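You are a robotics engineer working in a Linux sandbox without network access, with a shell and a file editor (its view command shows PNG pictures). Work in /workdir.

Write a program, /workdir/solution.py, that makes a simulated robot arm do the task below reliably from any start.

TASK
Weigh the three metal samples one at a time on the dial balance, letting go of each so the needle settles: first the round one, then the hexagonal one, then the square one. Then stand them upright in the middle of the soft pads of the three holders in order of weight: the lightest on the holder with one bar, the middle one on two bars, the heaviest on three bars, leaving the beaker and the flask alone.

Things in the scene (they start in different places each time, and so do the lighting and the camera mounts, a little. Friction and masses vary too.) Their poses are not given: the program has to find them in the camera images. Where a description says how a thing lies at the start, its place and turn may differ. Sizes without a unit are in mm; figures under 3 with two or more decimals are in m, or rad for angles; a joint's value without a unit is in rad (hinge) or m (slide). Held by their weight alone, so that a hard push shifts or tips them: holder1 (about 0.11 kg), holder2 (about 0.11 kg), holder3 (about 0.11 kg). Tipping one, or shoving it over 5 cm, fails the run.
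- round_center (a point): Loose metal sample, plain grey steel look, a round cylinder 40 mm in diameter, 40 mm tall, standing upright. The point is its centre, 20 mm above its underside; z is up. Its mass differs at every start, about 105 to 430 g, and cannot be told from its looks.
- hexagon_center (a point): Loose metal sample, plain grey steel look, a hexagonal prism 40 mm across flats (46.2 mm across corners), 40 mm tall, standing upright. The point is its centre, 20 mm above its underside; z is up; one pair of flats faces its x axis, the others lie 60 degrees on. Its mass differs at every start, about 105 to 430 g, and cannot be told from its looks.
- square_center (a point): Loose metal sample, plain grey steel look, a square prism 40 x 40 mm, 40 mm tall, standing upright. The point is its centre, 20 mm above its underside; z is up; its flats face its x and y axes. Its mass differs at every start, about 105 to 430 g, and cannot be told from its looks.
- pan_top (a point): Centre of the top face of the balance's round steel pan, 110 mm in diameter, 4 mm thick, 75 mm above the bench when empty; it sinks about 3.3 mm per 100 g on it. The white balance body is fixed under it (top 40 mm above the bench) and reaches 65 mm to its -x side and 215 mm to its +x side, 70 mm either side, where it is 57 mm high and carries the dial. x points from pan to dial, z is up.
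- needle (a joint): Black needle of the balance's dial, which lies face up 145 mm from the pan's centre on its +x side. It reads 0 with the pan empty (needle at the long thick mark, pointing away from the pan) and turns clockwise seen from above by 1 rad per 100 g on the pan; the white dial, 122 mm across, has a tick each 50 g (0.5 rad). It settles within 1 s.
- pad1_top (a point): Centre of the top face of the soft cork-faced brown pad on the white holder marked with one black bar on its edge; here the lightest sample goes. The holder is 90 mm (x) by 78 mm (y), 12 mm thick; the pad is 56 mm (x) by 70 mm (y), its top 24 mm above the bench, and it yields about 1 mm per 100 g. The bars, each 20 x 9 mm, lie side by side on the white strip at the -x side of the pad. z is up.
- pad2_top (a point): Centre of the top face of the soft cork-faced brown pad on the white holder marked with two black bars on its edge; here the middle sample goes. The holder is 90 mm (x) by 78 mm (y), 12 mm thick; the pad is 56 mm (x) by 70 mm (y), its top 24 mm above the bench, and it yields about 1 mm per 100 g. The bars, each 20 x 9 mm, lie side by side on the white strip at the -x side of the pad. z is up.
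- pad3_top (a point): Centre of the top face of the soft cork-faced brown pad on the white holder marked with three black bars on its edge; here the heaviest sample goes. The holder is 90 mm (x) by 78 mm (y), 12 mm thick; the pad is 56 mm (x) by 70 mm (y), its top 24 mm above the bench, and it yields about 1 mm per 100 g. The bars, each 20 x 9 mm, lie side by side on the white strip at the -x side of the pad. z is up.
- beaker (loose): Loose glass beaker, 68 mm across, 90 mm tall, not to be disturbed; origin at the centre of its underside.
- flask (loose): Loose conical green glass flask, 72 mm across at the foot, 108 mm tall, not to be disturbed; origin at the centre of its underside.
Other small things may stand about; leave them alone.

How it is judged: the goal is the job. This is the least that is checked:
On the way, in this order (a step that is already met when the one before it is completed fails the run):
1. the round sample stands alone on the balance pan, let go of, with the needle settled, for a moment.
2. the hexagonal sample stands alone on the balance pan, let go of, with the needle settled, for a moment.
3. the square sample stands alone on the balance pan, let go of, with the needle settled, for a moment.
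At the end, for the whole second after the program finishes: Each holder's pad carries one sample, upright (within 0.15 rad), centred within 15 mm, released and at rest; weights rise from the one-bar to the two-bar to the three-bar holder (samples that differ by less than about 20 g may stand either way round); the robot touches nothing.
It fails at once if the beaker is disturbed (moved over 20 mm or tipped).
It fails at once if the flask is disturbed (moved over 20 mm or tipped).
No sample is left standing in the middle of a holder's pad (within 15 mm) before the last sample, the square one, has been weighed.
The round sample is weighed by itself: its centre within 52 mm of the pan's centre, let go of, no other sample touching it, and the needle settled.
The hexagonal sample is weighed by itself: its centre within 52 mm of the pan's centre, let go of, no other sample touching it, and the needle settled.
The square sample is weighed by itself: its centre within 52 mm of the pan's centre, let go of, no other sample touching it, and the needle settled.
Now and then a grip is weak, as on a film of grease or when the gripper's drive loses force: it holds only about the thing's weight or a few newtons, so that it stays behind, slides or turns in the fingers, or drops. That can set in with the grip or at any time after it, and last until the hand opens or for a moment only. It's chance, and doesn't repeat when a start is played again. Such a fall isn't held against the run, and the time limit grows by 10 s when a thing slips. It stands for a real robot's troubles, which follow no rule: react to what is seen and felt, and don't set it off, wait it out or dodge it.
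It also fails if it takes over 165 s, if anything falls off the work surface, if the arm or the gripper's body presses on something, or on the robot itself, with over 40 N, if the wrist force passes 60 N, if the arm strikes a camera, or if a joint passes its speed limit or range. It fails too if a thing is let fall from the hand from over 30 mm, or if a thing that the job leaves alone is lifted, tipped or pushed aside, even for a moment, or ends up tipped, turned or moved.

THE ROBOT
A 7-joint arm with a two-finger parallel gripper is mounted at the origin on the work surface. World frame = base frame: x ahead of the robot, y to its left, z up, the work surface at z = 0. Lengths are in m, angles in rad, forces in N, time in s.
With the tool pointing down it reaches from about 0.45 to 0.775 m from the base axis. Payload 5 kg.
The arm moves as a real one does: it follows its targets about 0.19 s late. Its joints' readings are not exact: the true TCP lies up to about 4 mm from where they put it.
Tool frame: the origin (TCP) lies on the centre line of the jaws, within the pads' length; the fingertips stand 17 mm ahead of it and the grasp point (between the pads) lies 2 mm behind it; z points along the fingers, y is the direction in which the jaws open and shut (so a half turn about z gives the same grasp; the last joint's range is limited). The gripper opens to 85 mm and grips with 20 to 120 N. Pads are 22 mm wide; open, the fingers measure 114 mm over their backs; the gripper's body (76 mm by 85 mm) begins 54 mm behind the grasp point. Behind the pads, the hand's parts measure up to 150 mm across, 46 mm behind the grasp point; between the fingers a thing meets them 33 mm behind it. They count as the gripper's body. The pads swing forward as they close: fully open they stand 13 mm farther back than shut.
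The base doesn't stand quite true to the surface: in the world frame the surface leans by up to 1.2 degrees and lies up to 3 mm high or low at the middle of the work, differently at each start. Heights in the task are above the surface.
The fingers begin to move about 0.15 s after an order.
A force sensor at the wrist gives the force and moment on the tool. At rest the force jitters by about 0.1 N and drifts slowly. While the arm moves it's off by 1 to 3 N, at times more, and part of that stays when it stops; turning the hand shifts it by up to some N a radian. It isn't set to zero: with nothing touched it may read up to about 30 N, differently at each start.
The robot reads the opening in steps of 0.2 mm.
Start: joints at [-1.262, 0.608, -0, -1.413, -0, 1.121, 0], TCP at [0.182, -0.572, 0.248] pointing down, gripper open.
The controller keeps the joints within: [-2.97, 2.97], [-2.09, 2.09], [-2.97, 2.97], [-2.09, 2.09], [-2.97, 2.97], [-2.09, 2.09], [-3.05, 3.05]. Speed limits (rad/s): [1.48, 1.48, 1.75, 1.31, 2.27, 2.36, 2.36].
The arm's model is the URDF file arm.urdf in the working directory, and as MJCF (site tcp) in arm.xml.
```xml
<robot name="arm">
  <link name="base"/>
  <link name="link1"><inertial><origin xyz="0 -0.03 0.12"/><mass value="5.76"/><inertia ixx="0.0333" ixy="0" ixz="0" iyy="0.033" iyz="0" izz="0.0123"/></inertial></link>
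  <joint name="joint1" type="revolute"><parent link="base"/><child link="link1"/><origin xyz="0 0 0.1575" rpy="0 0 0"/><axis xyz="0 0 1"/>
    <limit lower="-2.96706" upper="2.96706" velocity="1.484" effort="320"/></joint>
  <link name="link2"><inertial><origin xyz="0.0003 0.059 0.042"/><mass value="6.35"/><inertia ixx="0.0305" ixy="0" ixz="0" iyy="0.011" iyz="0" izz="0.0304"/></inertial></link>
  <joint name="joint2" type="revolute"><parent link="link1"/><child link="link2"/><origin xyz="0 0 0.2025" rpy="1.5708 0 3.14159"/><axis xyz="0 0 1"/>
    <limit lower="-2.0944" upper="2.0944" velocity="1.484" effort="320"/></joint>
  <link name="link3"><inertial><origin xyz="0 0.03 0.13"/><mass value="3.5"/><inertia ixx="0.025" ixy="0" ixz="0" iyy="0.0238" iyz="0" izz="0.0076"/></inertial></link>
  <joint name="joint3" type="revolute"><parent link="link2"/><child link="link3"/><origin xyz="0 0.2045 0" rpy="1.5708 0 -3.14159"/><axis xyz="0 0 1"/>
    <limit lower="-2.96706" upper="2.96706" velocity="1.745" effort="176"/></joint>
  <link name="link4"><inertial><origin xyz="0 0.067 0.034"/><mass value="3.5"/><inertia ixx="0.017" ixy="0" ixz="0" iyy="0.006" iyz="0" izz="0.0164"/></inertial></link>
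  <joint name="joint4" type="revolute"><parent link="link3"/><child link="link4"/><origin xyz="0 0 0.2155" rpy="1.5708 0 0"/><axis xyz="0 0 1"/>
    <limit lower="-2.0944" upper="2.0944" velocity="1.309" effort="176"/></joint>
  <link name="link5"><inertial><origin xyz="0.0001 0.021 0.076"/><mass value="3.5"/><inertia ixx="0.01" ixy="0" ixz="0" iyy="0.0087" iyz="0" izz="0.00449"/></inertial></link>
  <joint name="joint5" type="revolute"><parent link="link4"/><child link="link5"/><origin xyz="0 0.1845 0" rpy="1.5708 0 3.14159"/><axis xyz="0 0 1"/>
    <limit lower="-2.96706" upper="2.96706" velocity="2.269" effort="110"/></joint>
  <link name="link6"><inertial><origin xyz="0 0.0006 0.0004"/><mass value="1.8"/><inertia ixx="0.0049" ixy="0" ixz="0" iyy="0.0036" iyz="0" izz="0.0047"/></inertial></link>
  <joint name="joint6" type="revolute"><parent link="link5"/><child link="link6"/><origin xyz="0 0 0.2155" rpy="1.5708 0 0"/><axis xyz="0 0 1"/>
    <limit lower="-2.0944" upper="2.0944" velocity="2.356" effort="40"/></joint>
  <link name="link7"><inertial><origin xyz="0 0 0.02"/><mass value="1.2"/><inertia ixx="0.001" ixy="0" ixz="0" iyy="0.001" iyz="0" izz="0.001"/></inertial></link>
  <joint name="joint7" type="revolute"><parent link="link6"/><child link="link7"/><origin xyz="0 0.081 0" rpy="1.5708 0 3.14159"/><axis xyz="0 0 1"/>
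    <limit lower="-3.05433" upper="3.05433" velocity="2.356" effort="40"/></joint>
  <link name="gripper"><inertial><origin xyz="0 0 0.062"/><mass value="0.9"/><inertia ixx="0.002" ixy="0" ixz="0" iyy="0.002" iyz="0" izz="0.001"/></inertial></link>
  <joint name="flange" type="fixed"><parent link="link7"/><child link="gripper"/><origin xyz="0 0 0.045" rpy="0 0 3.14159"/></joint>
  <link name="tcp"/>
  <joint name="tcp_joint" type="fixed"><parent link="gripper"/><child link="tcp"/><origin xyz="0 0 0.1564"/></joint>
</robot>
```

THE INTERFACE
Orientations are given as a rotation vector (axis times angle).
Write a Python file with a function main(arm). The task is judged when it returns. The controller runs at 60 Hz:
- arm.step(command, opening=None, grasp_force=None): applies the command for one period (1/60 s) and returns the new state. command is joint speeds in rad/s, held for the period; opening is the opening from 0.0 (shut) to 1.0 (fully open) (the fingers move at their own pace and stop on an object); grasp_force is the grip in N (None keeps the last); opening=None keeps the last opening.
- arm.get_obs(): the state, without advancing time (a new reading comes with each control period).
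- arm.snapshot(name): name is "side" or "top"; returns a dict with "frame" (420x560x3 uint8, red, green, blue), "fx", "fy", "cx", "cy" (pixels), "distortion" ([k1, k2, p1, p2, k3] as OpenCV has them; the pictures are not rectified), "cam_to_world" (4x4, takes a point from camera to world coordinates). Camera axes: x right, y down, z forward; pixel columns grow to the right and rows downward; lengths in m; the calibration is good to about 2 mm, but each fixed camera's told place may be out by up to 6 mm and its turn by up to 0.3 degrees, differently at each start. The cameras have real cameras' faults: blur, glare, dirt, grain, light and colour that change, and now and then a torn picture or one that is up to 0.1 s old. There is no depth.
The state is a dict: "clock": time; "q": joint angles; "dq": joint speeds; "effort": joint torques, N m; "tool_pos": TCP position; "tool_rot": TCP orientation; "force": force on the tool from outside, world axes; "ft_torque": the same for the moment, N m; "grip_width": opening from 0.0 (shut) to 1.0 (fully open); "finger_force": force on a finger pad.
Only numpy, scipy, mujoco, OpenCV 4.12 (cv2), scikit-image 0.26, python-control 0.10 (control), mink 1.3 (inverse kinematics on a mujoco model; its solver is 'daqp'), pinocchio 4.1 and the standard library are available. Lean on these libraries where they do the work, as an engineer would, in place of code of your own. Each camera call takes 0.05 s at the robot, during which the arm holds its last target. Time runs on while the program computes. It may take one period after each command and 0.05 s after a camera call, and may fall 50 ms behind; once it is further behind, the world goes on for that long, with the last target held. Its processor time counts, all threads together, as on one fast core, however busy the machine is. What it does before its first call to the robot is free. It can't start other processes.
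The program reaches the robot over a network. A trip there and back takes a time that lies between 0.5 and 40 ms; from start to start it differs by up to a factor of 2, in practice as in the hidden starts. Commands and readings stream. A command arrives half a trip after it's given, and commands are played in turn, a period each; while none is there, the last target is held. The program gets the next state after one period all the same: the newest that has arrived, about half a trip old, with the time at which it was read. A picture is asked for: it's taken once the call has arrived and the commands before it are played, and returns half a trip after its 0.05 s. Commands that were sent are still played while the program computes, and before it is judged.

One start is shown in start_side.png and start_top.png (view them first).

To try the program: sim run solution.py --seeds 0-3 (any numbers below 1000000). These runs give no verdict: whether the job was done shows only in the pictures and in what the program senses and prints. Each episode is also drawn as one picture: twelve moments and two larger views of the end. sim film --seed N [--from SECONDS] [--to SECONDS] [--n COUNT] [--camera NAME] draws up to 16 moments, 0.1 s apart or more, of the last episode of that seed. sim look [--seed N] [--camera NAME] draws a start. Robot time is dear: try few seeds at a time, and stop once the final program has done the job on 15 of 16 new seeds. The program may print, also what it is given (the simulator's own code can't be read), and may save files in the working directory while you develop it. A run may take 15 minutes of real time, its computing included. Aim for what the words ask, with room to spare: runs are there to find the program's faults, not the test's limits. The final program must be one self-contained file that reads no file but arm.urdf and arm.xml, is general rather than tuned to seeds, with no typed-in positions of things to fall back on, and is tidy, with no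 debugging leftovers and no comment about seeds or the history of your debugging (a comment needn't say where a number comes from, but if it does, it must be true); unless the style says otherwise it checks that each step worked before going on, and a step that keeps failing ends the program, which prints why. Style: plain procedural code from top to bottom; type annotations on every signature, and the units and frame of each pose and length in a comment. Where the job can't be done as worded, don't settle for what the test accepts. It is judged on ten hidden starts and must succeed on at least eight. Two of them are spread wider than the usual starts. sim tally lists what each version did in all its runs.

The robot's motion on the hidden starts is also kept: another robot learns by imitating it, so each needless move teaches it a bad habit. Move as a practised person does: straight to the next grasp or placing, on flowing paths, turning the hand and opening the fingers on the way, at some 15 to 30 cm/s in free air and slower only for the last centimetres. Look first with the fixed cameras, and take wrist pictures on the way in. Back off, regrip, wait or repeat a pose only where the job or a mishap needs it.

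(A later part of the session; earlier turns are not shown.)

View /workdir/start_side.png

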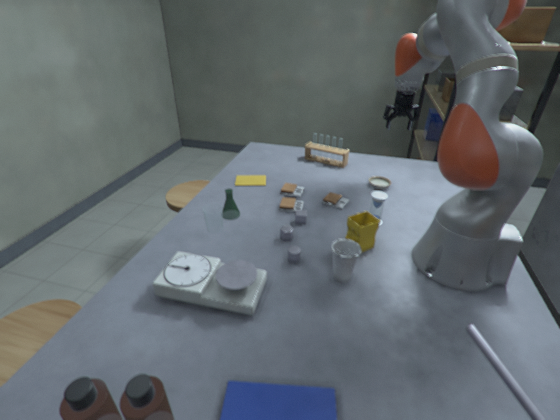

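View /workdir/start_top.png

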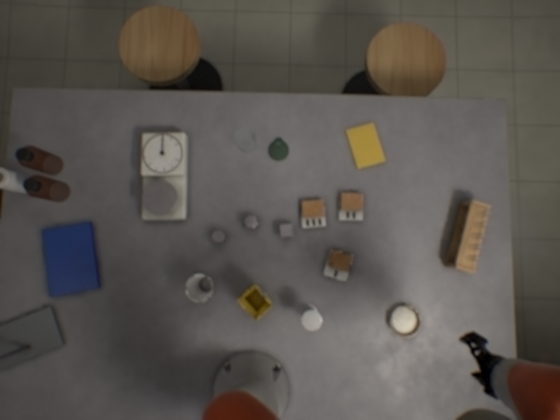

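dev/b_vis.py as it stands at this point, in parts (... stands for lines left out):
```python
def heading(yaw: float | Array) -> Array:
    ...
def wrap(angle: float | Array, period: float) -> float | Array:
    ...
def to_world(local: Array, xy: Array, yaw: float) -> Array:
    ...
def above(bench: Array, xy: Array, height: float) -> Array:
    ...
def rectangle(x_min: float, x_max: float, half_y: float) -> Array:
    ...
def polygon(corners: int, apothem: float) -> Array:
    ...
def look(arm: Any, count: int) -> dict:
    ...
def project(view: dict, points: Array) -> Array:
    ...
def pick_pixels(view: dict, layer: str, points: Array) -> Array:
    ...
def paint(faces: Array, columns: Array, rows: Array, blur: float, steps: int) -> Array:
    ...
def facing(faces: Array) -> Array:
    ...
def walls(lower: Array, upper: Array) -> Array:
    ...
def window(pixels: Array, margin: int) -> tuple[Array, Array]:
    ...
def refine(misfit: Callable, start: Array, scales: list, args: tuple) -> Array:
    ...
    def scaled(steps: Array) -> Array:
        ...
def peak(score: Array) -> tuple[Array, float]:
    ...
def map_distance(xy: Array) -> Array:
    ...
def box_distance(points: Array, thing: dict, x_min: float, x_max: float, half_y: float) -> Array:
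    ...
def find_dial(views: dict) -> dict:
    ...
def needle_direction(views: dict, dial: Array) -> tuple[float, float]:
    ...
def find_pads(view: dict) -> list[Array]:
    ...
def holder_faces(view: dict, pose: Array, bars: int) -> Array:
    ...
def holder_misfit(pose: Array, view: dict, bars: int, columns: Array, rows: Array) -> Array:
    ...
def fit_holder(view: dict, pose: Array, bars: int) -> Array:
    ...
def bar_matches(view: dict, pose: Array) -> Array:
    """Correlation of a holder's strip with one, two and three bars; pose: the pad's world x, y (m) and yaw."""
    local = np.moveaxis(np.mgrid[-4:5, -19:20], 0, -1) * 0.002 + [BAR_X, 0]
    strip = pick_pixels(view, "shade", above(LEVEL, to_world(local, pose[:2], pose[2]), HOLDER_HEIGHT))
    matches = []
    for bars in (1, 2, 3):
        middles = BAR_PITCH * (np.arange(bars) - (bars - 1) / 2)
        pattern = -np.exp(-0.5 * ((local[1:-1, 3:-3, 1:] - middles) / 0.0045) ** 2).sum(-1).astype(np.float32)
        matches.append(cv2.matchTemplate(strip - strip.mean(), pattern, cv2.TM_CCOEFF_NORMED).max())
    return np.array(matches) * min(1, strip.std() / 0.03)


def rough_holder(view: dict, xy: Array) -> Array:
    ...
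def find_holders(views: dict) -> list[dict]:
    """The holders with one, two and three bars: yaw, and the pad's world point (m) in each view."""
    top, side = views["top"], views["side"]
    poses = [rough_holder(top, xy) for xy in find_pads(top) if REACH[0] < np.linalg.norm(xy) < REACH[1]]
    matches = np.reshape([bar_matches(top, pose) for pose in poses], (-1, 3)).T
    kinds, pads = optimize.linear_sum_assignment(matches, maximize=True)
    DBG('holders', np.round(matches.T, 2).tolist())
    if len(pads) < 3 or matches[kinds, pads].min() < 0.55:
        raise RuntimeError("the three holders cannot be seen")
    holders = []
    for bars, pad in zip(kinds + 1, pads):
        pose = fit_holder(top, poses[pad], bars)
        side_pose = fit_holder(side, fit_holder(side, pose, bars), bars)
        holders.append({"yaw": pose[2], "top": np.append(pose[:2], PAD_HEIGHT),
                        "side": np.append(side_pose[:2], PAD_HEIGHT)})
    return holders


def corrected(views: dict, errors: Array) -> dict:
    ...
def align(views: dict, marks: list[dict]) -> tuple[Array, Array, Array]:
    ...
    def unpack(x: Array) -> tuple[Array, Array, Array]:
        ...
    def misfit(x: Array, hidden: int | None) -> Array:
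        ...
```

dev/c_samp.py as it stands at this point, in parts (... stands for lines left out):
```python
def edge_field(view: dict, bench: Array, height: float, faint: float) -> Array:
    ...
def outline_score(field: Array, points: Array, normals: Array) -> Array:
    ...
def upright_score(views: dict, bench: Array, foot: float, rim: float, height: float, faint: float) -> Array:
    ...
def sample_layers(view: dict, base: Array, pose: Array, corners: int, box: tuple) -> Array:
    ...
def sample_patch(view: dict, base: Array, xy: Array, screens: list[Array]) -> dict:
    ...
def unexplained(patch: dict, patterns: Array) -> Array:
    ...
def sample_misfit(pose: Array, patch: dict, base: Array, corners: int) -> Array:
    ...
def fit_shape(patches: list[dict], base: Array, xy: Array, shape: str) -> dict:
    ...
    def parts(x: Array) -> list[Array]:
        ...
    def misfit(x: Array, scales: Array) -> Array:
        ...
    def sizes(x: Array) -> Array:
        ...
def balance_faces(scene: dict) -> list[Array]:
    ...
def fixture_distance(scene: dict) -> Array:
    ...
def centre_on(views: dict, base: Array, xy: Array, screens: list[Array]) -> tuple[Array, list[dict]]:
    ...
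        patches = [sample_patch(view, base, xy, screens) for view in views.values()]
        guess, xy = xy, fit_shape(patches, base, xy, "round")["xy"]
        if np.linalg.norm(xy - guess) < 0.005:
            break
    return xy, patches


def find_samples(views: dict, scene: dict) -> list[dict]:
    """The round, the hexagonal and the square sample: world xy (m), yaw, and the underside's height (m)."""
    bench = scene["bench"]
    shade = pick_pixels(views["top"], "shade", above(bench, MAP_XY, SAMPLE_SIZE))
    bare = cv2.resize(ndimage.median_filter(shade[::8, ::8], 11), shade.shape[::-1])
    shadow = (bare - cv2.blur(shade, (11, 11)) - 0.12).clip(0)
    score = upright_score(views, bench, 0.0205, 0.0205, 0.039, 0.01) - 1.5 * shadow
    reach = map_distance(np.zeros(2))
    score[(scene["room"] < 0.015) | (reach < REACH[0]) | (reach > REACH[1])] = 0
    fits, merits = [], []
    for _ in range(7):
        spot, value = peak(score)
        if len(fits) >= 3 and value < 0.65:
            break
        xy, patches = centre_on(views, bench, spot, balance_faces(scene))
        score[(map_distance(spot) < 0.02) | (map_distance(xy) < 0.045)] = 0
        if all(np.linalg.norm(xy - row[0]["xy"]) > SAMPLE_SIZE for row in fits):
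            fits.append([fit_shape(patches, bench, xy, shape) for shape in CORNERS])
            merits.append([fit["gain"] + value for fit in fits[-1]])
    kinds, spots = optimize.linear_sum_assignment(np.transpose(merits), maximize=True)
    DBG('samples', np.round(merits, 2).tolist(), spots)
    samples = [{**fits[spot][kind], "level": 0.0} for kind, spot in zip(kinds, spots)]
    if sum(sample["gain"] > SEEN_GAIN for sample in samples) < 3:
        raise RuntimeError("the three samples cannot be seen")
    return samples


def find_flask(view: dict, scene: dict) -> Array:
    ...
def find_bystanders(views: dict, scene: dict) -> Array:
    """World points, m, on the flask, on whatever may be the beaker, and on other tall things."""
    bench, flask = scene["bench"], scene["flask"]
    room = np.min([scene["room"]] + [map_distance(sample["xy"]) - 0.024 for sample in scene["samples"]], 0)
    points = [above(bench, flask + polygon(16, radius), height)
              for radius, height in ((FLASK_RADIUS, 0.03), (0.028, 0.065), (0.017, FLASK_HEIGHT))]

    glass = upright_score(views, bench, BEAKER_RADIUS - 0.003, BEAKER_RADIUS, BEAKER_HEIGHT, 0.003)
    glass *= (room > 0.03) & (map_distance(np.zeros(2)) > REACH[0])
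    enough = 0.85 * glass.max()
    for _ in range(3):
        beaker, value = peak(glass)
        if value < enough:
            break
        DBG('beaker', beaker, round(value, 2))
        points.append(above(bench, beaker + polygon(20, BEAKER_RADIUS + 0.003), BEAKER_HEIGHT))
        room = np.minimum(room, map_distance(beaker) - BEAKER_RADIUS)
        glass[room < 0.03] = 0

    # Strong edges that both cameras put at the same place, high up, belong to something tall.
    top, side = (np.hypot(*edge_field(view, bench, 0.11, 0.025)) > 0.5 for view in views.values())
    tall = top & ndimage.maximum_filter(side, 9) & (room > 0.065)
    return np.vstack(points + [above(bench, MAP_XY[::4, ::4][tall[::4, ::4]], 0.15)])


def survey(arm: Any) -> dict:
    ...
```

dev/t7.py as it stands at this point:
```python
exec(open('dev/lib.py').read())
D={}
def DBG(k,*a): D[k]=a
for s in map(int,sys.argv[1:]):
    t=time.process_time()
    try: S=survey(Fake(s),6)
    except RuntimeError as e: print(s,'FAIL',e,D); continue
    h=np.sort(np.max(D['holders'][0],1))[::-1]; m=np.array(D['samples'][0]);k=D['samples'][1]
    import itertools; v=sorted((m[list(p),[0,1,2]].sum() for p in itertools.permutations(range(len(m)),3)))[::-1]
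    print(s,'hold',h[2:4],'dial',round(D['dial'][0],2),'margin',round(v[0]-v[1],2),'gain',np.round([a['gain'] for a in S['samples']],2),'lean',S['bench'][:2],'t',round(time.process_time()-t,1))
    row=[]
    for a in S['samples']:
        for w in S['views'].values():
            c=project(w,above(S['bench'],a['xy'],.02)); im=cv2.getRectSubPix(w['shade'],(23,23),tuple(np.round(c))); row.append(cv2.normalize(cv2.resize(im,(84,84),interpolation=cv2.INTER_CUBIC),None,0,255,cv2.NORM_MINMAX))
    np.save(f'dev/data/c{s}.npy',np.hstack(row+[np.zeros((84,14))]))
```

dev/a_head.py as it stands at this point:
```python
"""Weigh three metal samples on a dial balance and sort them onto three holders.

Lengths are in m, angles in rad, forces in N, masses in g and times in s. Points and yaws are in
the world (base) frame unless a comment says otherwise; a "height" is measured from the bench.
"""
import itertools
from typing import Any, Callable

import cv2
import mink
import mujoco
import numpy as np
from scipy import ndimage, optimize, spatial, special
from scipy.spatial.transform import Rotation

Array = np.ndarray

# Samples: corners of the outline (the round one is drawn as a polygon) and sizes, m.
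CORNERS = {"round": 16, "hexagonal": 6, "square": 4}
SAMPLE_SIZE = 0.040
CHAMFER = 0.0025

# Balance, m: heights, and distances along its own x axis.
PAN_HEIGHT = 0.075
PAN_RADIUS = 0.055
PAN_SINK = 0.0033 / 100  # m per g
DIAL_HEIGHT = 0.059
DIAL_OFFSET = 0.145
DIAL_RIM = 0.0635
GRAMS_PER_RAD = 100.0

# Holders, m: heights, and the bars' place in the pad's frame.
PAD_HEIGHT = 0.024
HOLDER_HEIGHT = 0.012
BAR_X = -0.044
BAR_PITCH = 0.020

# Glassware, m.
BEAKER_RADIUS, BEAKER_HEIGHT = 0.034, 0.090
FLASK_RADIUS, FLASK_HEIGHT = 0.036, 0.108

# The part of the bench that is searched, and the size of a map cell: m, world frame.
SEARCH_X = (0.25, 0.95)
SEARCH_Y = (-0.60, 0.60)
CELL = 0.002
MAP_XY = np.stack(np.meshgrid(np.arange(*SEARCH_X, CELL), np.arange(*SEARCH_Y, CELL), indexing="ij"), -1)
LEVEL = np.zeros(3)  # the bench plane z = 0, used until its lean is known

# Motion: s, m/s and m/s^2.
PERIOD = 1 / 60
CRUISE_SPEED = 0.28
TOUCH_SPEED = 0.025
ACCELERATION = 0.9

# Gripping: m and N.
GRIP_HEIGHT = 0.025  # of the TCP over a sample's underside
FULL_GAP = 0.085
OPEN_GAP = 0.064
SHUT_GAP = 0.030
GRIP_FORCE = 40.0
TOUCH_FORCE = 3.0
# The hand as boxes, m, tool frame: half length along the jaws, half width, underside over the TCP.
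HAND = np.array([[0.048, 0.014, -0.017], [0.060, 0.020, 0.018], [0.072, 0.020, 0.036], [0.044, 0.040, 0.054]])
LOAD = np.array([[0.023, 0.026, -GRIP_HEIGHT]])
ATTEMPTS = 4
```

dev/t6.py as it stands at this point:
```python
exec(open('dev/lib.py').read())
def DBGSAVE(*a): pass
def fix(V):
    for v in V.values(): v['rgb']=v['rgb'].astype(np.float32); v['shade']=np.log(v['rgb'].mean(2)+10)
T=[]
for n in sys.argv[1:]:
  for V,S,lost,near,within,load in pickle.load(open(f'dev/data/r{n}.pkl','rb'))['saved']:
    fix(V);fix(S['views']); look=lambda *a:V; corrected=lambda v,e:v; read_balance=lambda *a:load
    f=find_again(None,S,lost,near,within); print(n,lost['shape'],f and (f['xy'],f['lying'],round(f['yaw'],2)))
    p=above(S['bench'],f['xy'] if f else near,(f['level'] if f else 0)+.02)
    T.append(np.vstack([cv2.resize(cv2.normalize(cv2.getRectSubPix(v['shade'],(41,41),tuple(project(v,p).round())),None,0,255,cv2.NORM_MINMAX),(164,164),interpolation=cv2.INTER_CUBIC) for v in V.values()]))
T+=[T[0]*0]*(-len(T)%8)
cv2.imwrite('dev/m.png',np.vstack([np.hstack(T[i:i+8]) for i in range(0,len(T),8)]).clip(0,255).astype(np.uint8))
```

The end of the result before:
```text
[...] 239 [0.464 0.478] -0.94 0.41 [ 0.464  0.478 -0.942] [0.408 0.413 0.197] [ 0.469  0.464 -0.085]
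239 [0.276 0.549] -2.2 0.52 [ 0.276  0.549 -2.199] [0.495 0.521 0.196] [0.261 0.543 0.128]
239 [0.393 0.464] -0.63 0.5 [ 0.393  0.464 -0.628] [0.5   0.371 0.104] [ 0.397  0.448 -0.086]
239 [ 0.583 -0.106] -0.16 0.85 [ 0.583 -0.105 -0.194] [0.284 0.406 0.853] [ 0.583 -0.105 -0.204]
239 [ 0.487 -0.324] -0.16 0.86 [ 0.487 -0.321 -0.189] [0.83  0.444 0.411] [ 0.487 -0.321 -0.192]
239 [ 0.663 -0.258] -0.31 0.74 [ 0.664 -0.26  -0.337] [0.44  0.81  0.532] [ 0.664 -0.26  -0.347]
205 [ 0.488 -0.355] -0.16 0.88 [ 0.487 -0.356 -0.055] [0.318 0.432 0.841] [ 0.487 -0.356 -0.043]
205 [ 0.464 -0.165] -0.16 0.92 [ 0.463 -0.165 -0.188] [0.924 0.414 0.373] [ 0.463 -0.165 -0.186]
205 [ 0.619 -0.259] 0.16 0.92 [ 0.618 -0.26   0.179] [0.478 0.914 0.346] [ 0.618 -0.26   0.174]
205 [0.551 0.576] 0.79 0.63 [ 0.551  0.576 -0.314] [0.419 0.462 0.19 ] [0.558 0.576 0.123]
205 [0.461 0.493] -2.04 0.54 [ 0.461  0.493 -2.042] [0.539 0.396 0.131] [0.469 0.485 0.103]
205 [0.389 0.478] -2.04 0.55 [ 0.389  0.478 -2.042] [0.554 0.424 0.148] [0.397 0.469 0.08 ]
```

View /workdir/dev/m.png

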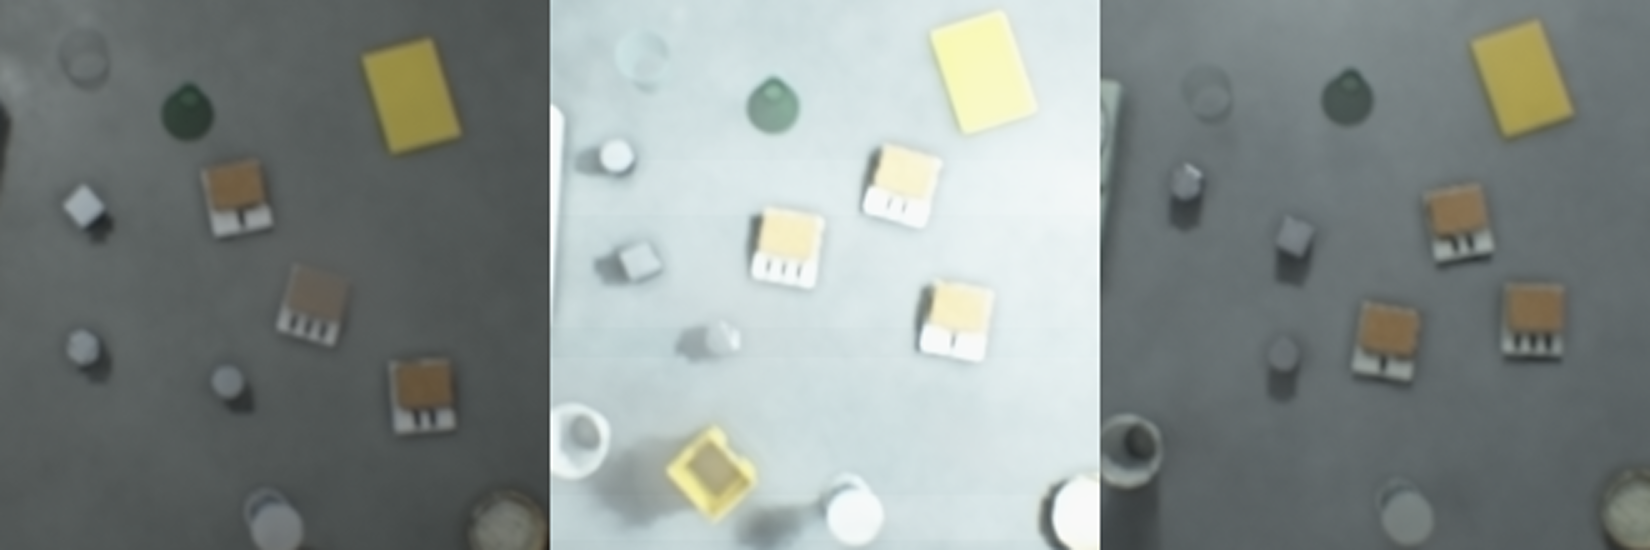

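```bash
cd /workdir; python - <<'E'
exec(open('dev/ed.py').read())
f='dev/b_vis.py'
setfn(f,'find_pads','''
def find_pads(views: dict) -> list[Array]:
    """Rough world xy, m, as the top view has it, of the brownish patches in reach that have a pad's size."""
    warmth = {}
    for name, view in views.items():
        colour = np.log(pick_pixels(view, "rgb", above(LEVEL, MAP_XY, PAD_HEIGHT)).clip(0) + 10)
        tint = cv2.GaussianBlur(colour @ [1, -0.7, -0.3], (0, 0), 1.5)
        warmth[name] = (tint - np.median(tint[::4, ::4])).clip(0)
    top, both = warmth["top"], np.sqrt(warmth["top"] * (warmth["top"] + 4 * warmth["side"]))
    around = (cv2.blur(both, (47, 47)) * 47 ** 2 - cv2.blur(both, (41, 41)) * 41 ** 2) / (47 ** 2 - 41 ** 2)
    score = (cv2.blur(both, (23, 23)) - around) * IN_REACH
    found = []
    while len(found) < 6:
        xy, value = peak(score)
        if value < 0.08:
            break
        near = map_distance(xy) < 0.05
        found.append(MAP_XY[near & (top >= np.percentile(top[near], [10, 90]).mean())].mean(0))
        score[map_distance(xy) < 0.07] = 0
    return found
''')
rep(f,'find_pads(top) if REACH[0] < np.linalg.norm(xy) < REACH[1]]','find_pads(views)]')
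rep(f,'strip.std() / 0.03','strip.std() / 0.015')
rep('dev/a_head.py','from the base axis\n','from the base axis\nIN_REACH = (np.linalg.norm(MAP_XY, axis=-1) > REACH[0]) & (np.linalg.norm(MAP_XY, axis=-1) < REACH[1])\n')
f='dev/c_samp.py'
t=open(f).read();a=t.index('    shade = pick_pixels(views["top"], "shade", above(bench, MAP_XY, SAMPLE_SIZE))');b=t.index('    fits, merits = [], []')
open(f,'w').write(t[:a]+'    score = sample_score(views, bench) * IN_REACH * (scene["room"] > 0.015)\n'+t[b:])
rep(f,'def find_samples(','''def sample_score(views: dict, base: Array) -> Array:
    """Per map cell, the evidence for an upright sample, rather than a shadow, on a plane such as the bench."""
    shade = pick_pixels(views["top"], "shade", above(base, MAP_XY, SAMPLE_SIZE))
    bare = cv2.resize(ndimage.median_filter(shade[::8, ::8], 11), shade.shape[::-1])
    shadow = (bare - cv2.blur(shade, (11, 11)) - 0.12).clip(0)
    return upright_score(views, base, 0.0205, 0.0205, 0.039, 0.01) - 1.5 * shadow


def find_samples(''')
rep(f,'''        xy, patches = centre_on(views, bench, spot, balance_faces(scene))
        score[(map_distance(spot) < 0.02) | (map_distance(xy) < 0.045)] = 0
        if all(np.linalg.norm(xy - row[0]["xy"]) > SAMPLE_SIZE for row in fits):
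            fits.append([fit_shape(patches, bench, xy, shape) for shape in CORNERS])
            merits.append([fit["gain"] + value for fit in fits[-1]])
''','''        score[map_distance(spot) < 0.048] = 0
        fits.append([fit_shape(views, bench, spot, shape, False, balance_faces(scene)) for shape in CORNERS])
        merits.append([fit["gain"] + value for fit in fits[-1]])
''')
rep(f,'for _ in range(7)','for _ in range(5)')
rep(f,'''def fit_shape(patches: list[dict], base: Array, xy: Array, shape: str, lying: bool = False) -> dict:
    """The best world xy (m) and yaw of a shape near xy; "gain" tells how much of the patches it explains."""
''','''def fit_shape(views: dict, base: Array, xy: Array, shape: str, lying: bool, screens: list[Array]) -> dict:
    """The best world xy (m) and yaw of a shape near xy; "gain" tells how much of the views it explains."""
    patches = [sample_patch(view, base, xy, screens) for view in views.values()]
''')
setfn(f,'centre_on','''
def centre_on(views: dict, base: Array, xy: Array, shape: str, lying: bool, screens: list[Array]) -> dict:
    """As fit_shape, but from a rougher world xy (m): the fit is repeated until it stays put."""
    for _ in range(3):
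        fit = fit_shape(views, base, xy, shape, lying, screens)
        if np.linalg.norm(fit["xy"] - xy) < 0.004:
            break
        xy = fit["xy"]
    return fit
''')
t=open(f).read();a=t.index('            xy, patches = centre_on(views, base, spot, screens)');b=t.index("    DBG('again'")
open(f,'w').write(t[:a]+'''            body = centre_on(views, base, spot, "round", False, screens)["xy"]
            rim = peak((sample_score(views, base) + 2) * (map_distance(spot) < 0.025))[0]
            for xy in [body] if np.linalg.norm(body - rim) < 0.006 else [body, rim]:
                for lying in [False] if lost["shape"] == "square" else [False, True]:
                    fit = centre_on(views, base, xy, lost["shape"], lying, screens)
                    fits.append({**fit, "level": level, "strayed": True, "fresh": value})
'''+t[b:])
rep(f,'''    xy, patches = centre_on(views, base, holder["xy"], [])
    fit = fit_shape(patches, base, xy, sample["shape"])
''','''    fit = centre_on(views, base, holder["xy"], sample["shape"], False, [])
''')
rep(f,'''    glass *= (room > 0.03) & (map_distance(np.zeros(2)) > REACH[0])''','''    glass *= (room > 0.03) & (map_distance(np.zeros(2)) > REACH[0])''')
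E
export OPENBLAS_NUM_THREADS=1; (seq 0 23; echo 103 112; seq 200 247) | xargs -P4 -n10 python dev/t7.py | sort -n | sed 's/lean.*\] //' | paste - -; python dev/t6.py 1013 1014 1017 1018 1019 105 | grep -v ^again; python -c "
import numpy as np,cv2,os
T=[np.load(f'dev/data/c{s}.npy') for s in [*range(200,248),*range(24)]]
cv2.imwrite('dev/m.png',np.vstack([np.hstack(T[i:i+4]) for i in range(0,72,4)]).astype(np.uint8))"
```

View /workdir/dev/m.png

```text
0 hold [0.96 0.58] dial 1.23 margin 0.41 gain [1.13 0.9  1.31] t 2.6	1 hold [0.94 0.93] dial 1.22 margin 0.46 gain [1.05 1.15 0.96] t 2.3
2 hold [0.96 0.59] dial 1.24 margin 0.21 gain [0.87 0.74 0.96] t 3.3	3 hold [0.94 0.66] dial 1.24 margin 0.27 gain [0.85 0.72 1.33] t 3.0
4 hold [0.89 0.67] dial 1.24 margin 0.43 gain [0.96 0.94 0.64] t 2.7	5 hold [0.96 0.59] dial 1.21 margin 0.21 gain [0.93 1.13 1.16] t 2.7
6 hold [0.95 0.53] dial 1.3 margin 0.2 gain [0.94 0.62 0.96] t 2.2	7 hold [0.93 0.68] dial 1.24 margin 0.36 gain [1.1  1.1  1.11] t 2.9
8 hold [0.93 0.56] dial 1.31 margin 0.42 gain [1.34 1.04 1.43] t 2.3	9 hold [0.95 0.61] dial 1.3 margin 0.41 gain [0.98 1.08 1.03] t 2.5
10 hold [0.97 0.6 ] dial 1.29 margin 0.25 gain [1.01 0.82 0.78] t 2.6	11 hold [0.94 0.59] dial 1.16 margin 0.41 gain [1.25 0.83 0.99] t 2.1
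12 hold [0.97 0.66] dial 1.28 margin 0.5 gain [1.4  1.26 1.13] t 2.6	13 hold [0.97 0.57] dial 1.25 margin 0.5 gain [1.32 1.01 1.08] t 2.5
14 hold [0.95 0.65] dial 1.07 margin 0.22 gain [1.29 0.89 1.22] t 2.5	15 hold [0.95 0.66] dial 1.12 margin 0.29 gain [1.15 1.22 1.31] t 2.7
16 hold [0.94 0.6 ] dial 1.27 margin 0.29 gain [1.18 0.88 0.91] t 2.4	17 hold [0.97 0.82] dial 1.29 margin 0.24 gain [0.84 1.02 1.14] t 2.8
18 hold [0.93 0.59] dial 1.26 margin 0.4 gain [1.14 0.88 0.94] t 2.6	19 hold [0.98 0.58] dial 1.21 margin 0.37 gain [1.18 1.04 1.11] t 2.8
20 hold [0.95 0.6 ] dial 1.26 margin 0.53 gain [1.29 1.04 1.17] t 2.2	21 hold [0.94 0.55] dial 1.14 margin 0.35 gain [1.07 0.96 1.1 ] t 2.6
22 hold [0.93 0.6 ] dial 1.26 margin 0.41 gain [1.21 1.   0.93] t 2.4	23 hold [0.94 0.56] dial 1.03 margin 0.4 gain [1.24 0.96 1.03] t 2.0
103 hold [0.91 0.81] dial 1.31 margin 0.21 gain [0.87 0.86 0.96] t 2.5	112 hold [0.84 0.73] dial 1.12 margin 0.26 gain [1.   0.86 1.09] t 2.8
200 hold [0.9  0.74] dial 1.26 margin 0.26 gain [0.95 0.7  0.9 ] t 2.5	201 hold [0.97 0.76] dial 1.3 margin 0.24 gain [1.1  0.92 1.1 ] t 2.4
202 hold [0.96 0.59] dial 1.32 margin 0.19 gain [0.68 0.93 0.77] t 2.6	203 hold [0.95 0.6 ] dial 1.32 margin 0.48 gain [1.05 0.98 1.18] t 3.3
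204 hold [0.95 0.59] dial 1.21 margin 0.38 gain [1.16 1.01 0.92] t 2.1	205 hold [0.84 0.56] dial 1.21 margin 0.28 gain [0.98 0.75 0.92] t 2.8
206 hold [0.92 0.8 ] dial 1.28 margin 0.4 gain [1.02 0.9  1.04] t 2.4	207 hold [0.93 0.67] dial 1.19 margin 0.32 gain [1.06 0.96 0.88] t 2.2
208 hold [0.91 0.65] dial 1.3 margin 0.34 gain [1.2  0.91 0.77] t 2.8	209 hold [0.93 0.51] dial 1.15 margin 0.29 gain [1.02 0.96 0.96] t 2.7
210 hold [0.94 0.73] dial 1.25 margin 0.18 gain [0.92 0.86 1.13] t 2.5	211 hold [0.96 0.74] dial 1.26 margin 0.22 gain [0.9  0.76 0.77] t 2.1
212 hold [0.95 0.6 ] dial 1.2 margin 0.16 gain [0.82 0.83 1.06] t 2.5	213 hold [0.93 0.57] dial 1.29 margin 0.33 gain [1.14 1.05 1.07] t 2.3
214 hold [0.96 0.76] dial 1.27 margin 0.39 gain [1.23 1.07 1.16] t 2.6	215 hold [0.94 0.55] dial 1.05 margin 0.4 gain [1.05 0.85 1.19] t 2.7
216 hold [0.96 0.56] dial 1.27 margin 0.33 gain [1.11 0.86 0.75] t 2.6	217 hold [0.96 0.58] dial 1.29 margin 0.14 gain [0.94 0.96 1.19] t 2.3
218 hold [0.95 0.55] dial 1.12 margin 0.44 gain [1.21 0.87 0.96] t 2.4	219 hold [0.95 0.67] dial 1.18 margin 0.23 gain [1.27 1.   1.15] t 2.5
220 hold [0.96 0.78] dial 1.24 margin 0.26 gain [1.07 1.02 1.2 ] t 2.6	221 hold [0.97 0.59] dial 1.23 margin 0.4 gain [1.38 1.21 0.98] t 2.6
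222 hold [0.95 0.55] dial 1.13 margin 0.19 gain [1.15 1.07 1.  ] t 2.0	223 hold [0.98 0.71] dial 1.26 margin 0.35 gain [1.2  1.02 0.9 ] t 2.3
224 hold [0.93 0.87] dial 1.24 margin 0.35 gain [1.06 0.76 1.04] t 3.1	225 hold [0.96 0.59] dial 1.14 margin 0.29 gain [1.33 1.03 1.1 ] t 2.0
226 hold [0.95 0.7 ] dial 1.08 margin 0.4 gain [1.2  0.87 1.12] t 2.6	227 hold [0.95 0.58] dial 1.25 margin 0.41 gain [1.29 1.1  1.08] t 2.1
228 hold [0.95 0.66] dial 1.24 margin 0.32 gain [1.06 0.92 1.22] t 2.6	229 hold [0.96 0.69] dial 1.28 margin 0.2 gain [1.01 0.82 1.02] t 2.9
230 hold [0.95 0.68] dial 1.21 margin 0.36 gain [1.24 1.07 1.02] t 2.9	231 hold [0.91 0.65] dial 1.26 margin 0.3 gain [1.16 0.88 0.88] t 2.2
232 hold [0.95 0.82] dial 1.28 margin 0.45 gain [1.28 1.18 0.99] t 2.6	233 hold [0.97 0.75] dial 1.29 margin 0.39 gain [1.17 0.93 1.  ] t 2.5
234 hold [0.94 0.56] dial 1.28 margin 0.2 gain [0.78 0.82 0.85] t 2.5	235 hold [0.94 0.55] dial 1.21 margin 0.35 gain [0.99 0.67 1.02] t 2.4
236 hold [0.91 0.58] dial 1.25 margin 0.36 gain [1.03 1.1  1.32] t 2.6	237 hold [0.95 0.72] dial 1.07 margin 0.31 gain [1.02 0.69 0.95] t 2.4
238 hold [0.96 0.59] dial 1.28 margin 0.33 gain [1.04 0.67 1.03] t 2.3	239 hold [0.81 0.4 ] dial 1.16 margin 0.35 gain [1.4  0.43 1.23] t 2.6
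240 hold [0.97 0.57] dial 1.28 margin 0.15 gain [0.76 0.76 1.15] t 2.5	241 hold [0.96 0.58] dial 1.28 margin 0.18 gain [0.9  0.66 0.94] t 2.5
242 hold [0.95 0.56] dial 1.05 margin 0.33 gain [1.   1.   0.79] t 2.6	243 hold [0.95 0.86] dial 1.33 margin 0.38 gain [1.36 1.02 1.29] t 3.0
244 hold [0.96 0.59] dial 1.26 margin 0.41 gain [1.19 1.14 0.87] t 2.4	245 hold [0.93 0.6 ] dial 1.09 margin 0.36 gain [1.09 1.1  1.06] t 2.4
246 hold [0.97 0.58] dial 1.27 margin 0.29 gain [0.94 1.04 0.82] t 2.4	247 hold [0.9  0.54] dial 1.29 margin 0.2 gain [0.97 0.95 0.97] t 2.6
Traceback (most recent call last):
  File "/workdir/dev/t6.py", line 9, in <module>
    f=find_again(None,S,lost,near,within); print(n,lost['shape'],f and (f['xy'],f['lying'],round(f['yaw'],2)))
  File "dev/c_samp.py", line 287, in find_again
    score = np.max([np.prod([pick_pixels(view, "fresh", above(bench, MAP_XY, level + SAMPLE_SIZE / 2))
                    ~~~~~~~~~~~~~~~~~~~~~~~~~~~~~~~~~~~~~~~~~~~~~~~~~~~~~~~~~~~~~~~~~~~~~~~~~~~~~~~~~~
ValueError: operands could not be broadcast together with shapes (350,600) (350,560)
```

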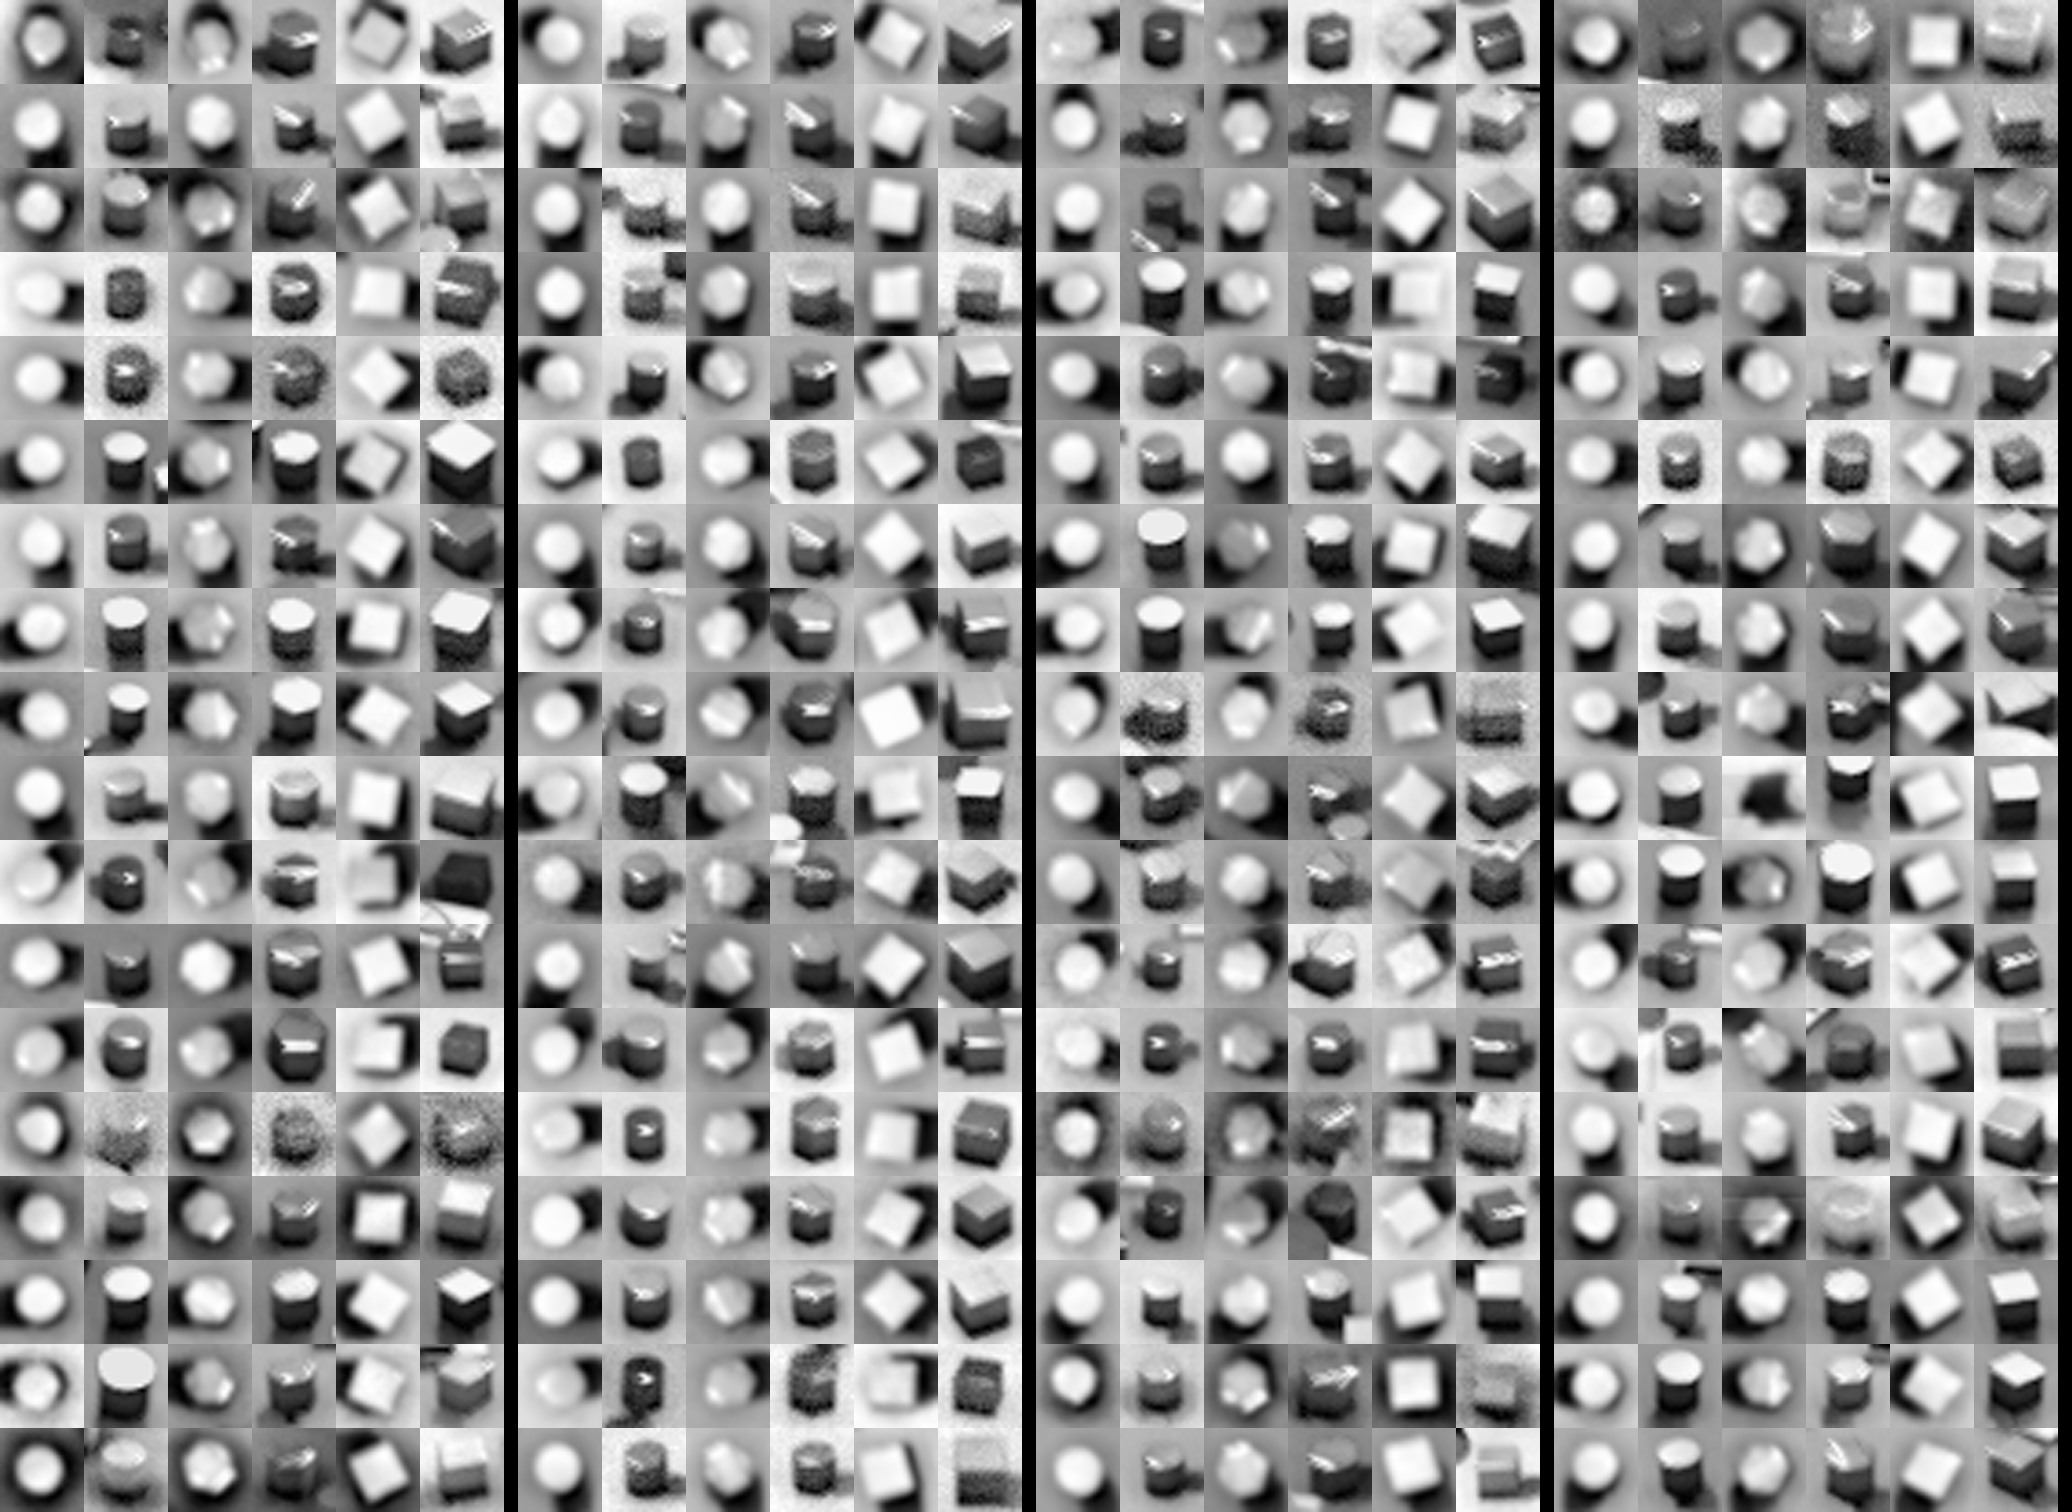

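```bash
cd /workdir; export OPENBLAS_NUM_THREADS=1; python - <<'E'
exec(open('dev/ed.py').read())
f='dev/c_samp.py'
t=open(f).read();a=t.index('    kinds, spots = optimize');b=t.index('    if sum(sample["gain"]')
open(f,'w').write(t[:a]+'''
    def merit(spots: tuple[int, ...]) -> float:
        """The worth of giving the three shapes these spots: none if two would overlap."""
        apart = spatial.distance.pdist([fits[spot][kind]["xy"] for kind, spot in enumerate(spots)]).min() > 0.045
        return apart * sum(merits[spot][kind] for kind, spot in enumerate(spots))

    best = max(itertools.permutations(range(len(fits)), 3), key=merit)
    DBG('samples', np.round(merits, 2).tolist(), best)
    samples = [{**fits[spot][kind], "level": 0.0, "strayed": False} for kind, spot in enumerate(best)]
'''+t[b:])
rep(f,'if sum(sample["gain"] > SEEN_GAIN for sample in samples) < 3:','if merit(best) == 0 or min(sample["gain"] for sample in samples) < SEEN_GAIN:')
rep(f,'score[map_distance(spot) < 0.048] = 0\n        fits.append([fit_shape(views, bench, spot, shape, False, balance_faces(scene)) for shape in CORNERS])\n        merits.append([fit["gain"] + value for fit in fits[-1]])','''fits.append([fit_shape(views, bench, spot, shape, False, balance_faces(scene)) for shape in CORNERS])
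        merits.append([fit["gain"] + value for fit in fits[-1]])
        sure = max(fit["gain"] for fit in fits[-1]) > 2 * SEEN_GAIN  # else it may be the shadow of one close by
        score[map_distance(spot) < (0.048 if sure else 0.018)] = 0''')
rep(f,'for _ in range(5)','for _ in range(7)')
rep('dev/a_head.py','from typing','import itertools\nfrom typing')
rep('dev/b_vis.py','''        near = map_distance(xy) < 0.05
''','''        DBG('padv', xy, value)
        near = map_distance(xy) < 0.05
''')
rep('dev/t6.py',"fix(V);","S['room']=fixture_distance(S);fix(V);")
exec(open('dev/lib.py').read())
for s in [1,17,103,112,206,224,225,232,239,243,9,11,18,8,211]:
    O=[];DBG=lambda k,*a:O.append(a); V=look(Fake(s),6); find_holders(V)
    print(s,*[f"({x[0]:.2f},{x[1]:.2f}) {v:.2f} m{max(m):.2f} |" for (x,v),m in zip(O[:-1],O[-1][0])])
E
python dev/t7.py 239;  python dev/t6.py 1013 1014 1017 1018 1019 105 | grep -v ^again
```

```text
1 (0.39,-0.18) 0.64 m0.94 | (0.68,-0.13) 0.64 m0.98 | (0.56,-0.23) 0.63 m0.97 | (0.73,-0.33) 0.22 m0.54 | (0.25,-0.50) 0.13 m0.57 | (0.42,-0.60) 0.13 m0.93 |
17 (0.61,-0.22) 0.64 m0.98 | (0.45,-0.14) 0.64 m0.97 | (0.47,-0.29) 0.63 m0.97 | (0.73,-0.33) 0.27 m0.05 | (0.25,-0.49) 0.16 m0.64 | (0.42,-0.60) 0.14 m0.82 |
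103 (0.42,-0.08) 0.61 m0.91 | (0.38,-0.21) 0.60 m0.95 | (0.59,-0.33) 0.60 m0.96 | (0.73,-0.32) 0.21 m0.57 | (0.42,-0.60) 0.14 m0.81 | (0.25,-0.49) 0.11 m0.59 |
112 (0.47,-0.36) 0.67 m0.84 | (0.50,-0.17) 0.65 m0.94 | (0.69,-0.16) 0.64 m0.95 | (0.73,-0.33) 0.22 m0.13 | (0.25,-0.49) 0.16 m0.73 |
206 (0.66,-0.16) 0.55 m0.93 | (0.52,-0.35) 0.53 m0.96 | (0.38,-0.24) 0.52 m0.92 | (0.73,-0.33) 0.20 m0.54 | (0.25,-0.50) 0.14 m0.56 | (0.42,-0.60) 0.09 m0.80 |
224 (0.59,-0.20) 0.67 m0.93 | (0.38,-0.37) 0.65 m0.94 | (0.55,-0.32) 0.64 m0.95 | (0.73,-0.33) 0.27 m0.57 | (0.25,-0.49) 0.15 m0.38 | (0.42,-0.60) 0.11 m0.87 |
225 (0.67,-0.12) 0.58 m0.96 | (0.41,-0.37) 0.57 m0.96 | (0.53,-0.23) 0.35 m0.96 | (0.25,-0.51) 0.16 m0.57 | (0.73,-0.33) 0.15 m0.59 |
232 (0.40,-0.16) 0.60 m0.95 | (0.37,-0.29) 0.58 m0.96 | (0.52,-0.33) 0.57 m0.97 | (0.73,-0.34) 0.19 m0.58 | (0.25,-0.50) 0.11 m0.82 |
239 (0.58,-0.10) 0.36 m0.85 | (0.49,-0.32) 0.34 m0.83 | (0.66,-0.25) 0.31 m0.81 | (0.25,-0.49) 0.14 m0.40 | (0.44,-0.60) 0.12 m0.29 |
243 (0.45,-0.04) 0.59 m0.95 | (0.70,-0.14) 0.58 m0.98 | (0.54,-0.19) 0.57 m0.95 | (0.42,-0.60) 0.21 m0.79 | (0.25,-0.50) 0.15 m0.86 | (0.73,-0.33) 0.12 m0.30 |
9 (0.42,-0.21) 0.54 m0.95 | (0.59,-0.13) 0.53 m0.96 | (0.60,-0.27) 0.53 m0.97 | (0.73,-0.33) 0.18 m0.54 | (0.25,-0.50) 0.13 m0.54 | (0.43,-0.60) 0.10 m0.61 |
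11 (0.57,-0.12) 0.48 m0.94 | (0.54,-0.27) 0.47 m0.97 | (0.52,-0.39) 0.46 m0.96 | (0.73,-0.34) 0.12 m0.59 | (0.25,-0.50) 0.11 m0.53 |
18 (0.60,-0.04) 0.62 m0.93 | (0.69,-0.17) 0.62 m0.94 | (0.54,-0.25) 0.61 m0.97 | (0.73,-0.33) 0.17 m0.59 | (0.25,-0.48) 0.14 m0.53 |
8 (0.46,-0.38) 0.62 m0.93 | (0.64,-0.30) 0.60 m0.97 | (0.43,-0.27) 0.59 m0.96 | (0.25,-0.50) 0.17 m0.42 | (0.73,-0.34) 0.16 m0.56 |
211 (0.45,-0.31) 0.55 m0.97 | (0.63,-0.26) 0.49 m0.96 | (0.51,-0.17) 0.46 m0.97 | (0.72,-0.34) 0.22 m0.57 | (0.25,-0.50) 0.09 m0.74 |
239 hold [0.81 0.4 ] dial 1.16 margin 0.22 gain [1.4  0.7  1.23] lean [-0.001 -0.008] t 2.9
1013 round (array([0.583, 0.317]), False, np.float64(0.02))
1013 hexagonal (array([0.591, 0.29 ]), False, np.float64(0.49))
1014 hexagonal (array([0.628, 0.054]), True, np.float64(1.6))
1014 hexagonal (array([0.457, 0.048]), False, np.float64(0.37))
1014 hexagonal (array([0.677, 0.065]), True, np.float64(0.56))
1017 round (array([0.578, 0.096]), True, np.float64(0.81))
1017 round (array([0.396, 0.328]), False, np.float64(0.02))
1018 round (array([0.617, 0.1  ]), True, np.float64(2.4))
1018 hexagonal (array([0.418, 0.17 ]), True, np.float64(1.83))
1018 round (array([0.595, 0.1  ]), False, np.float64(0.06))
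1019 round (array([0.531, 0.103]), True, np.float64(2.42))
1019 hexagonal (array([ 0.653, -0.02 ]), True, np.float64(1.61))
1019 round (array([0.534, 0.107]), False, np.float64(0.04))
105 round (array([0.575, 0.331]), False, np.float64(-0.01))
```

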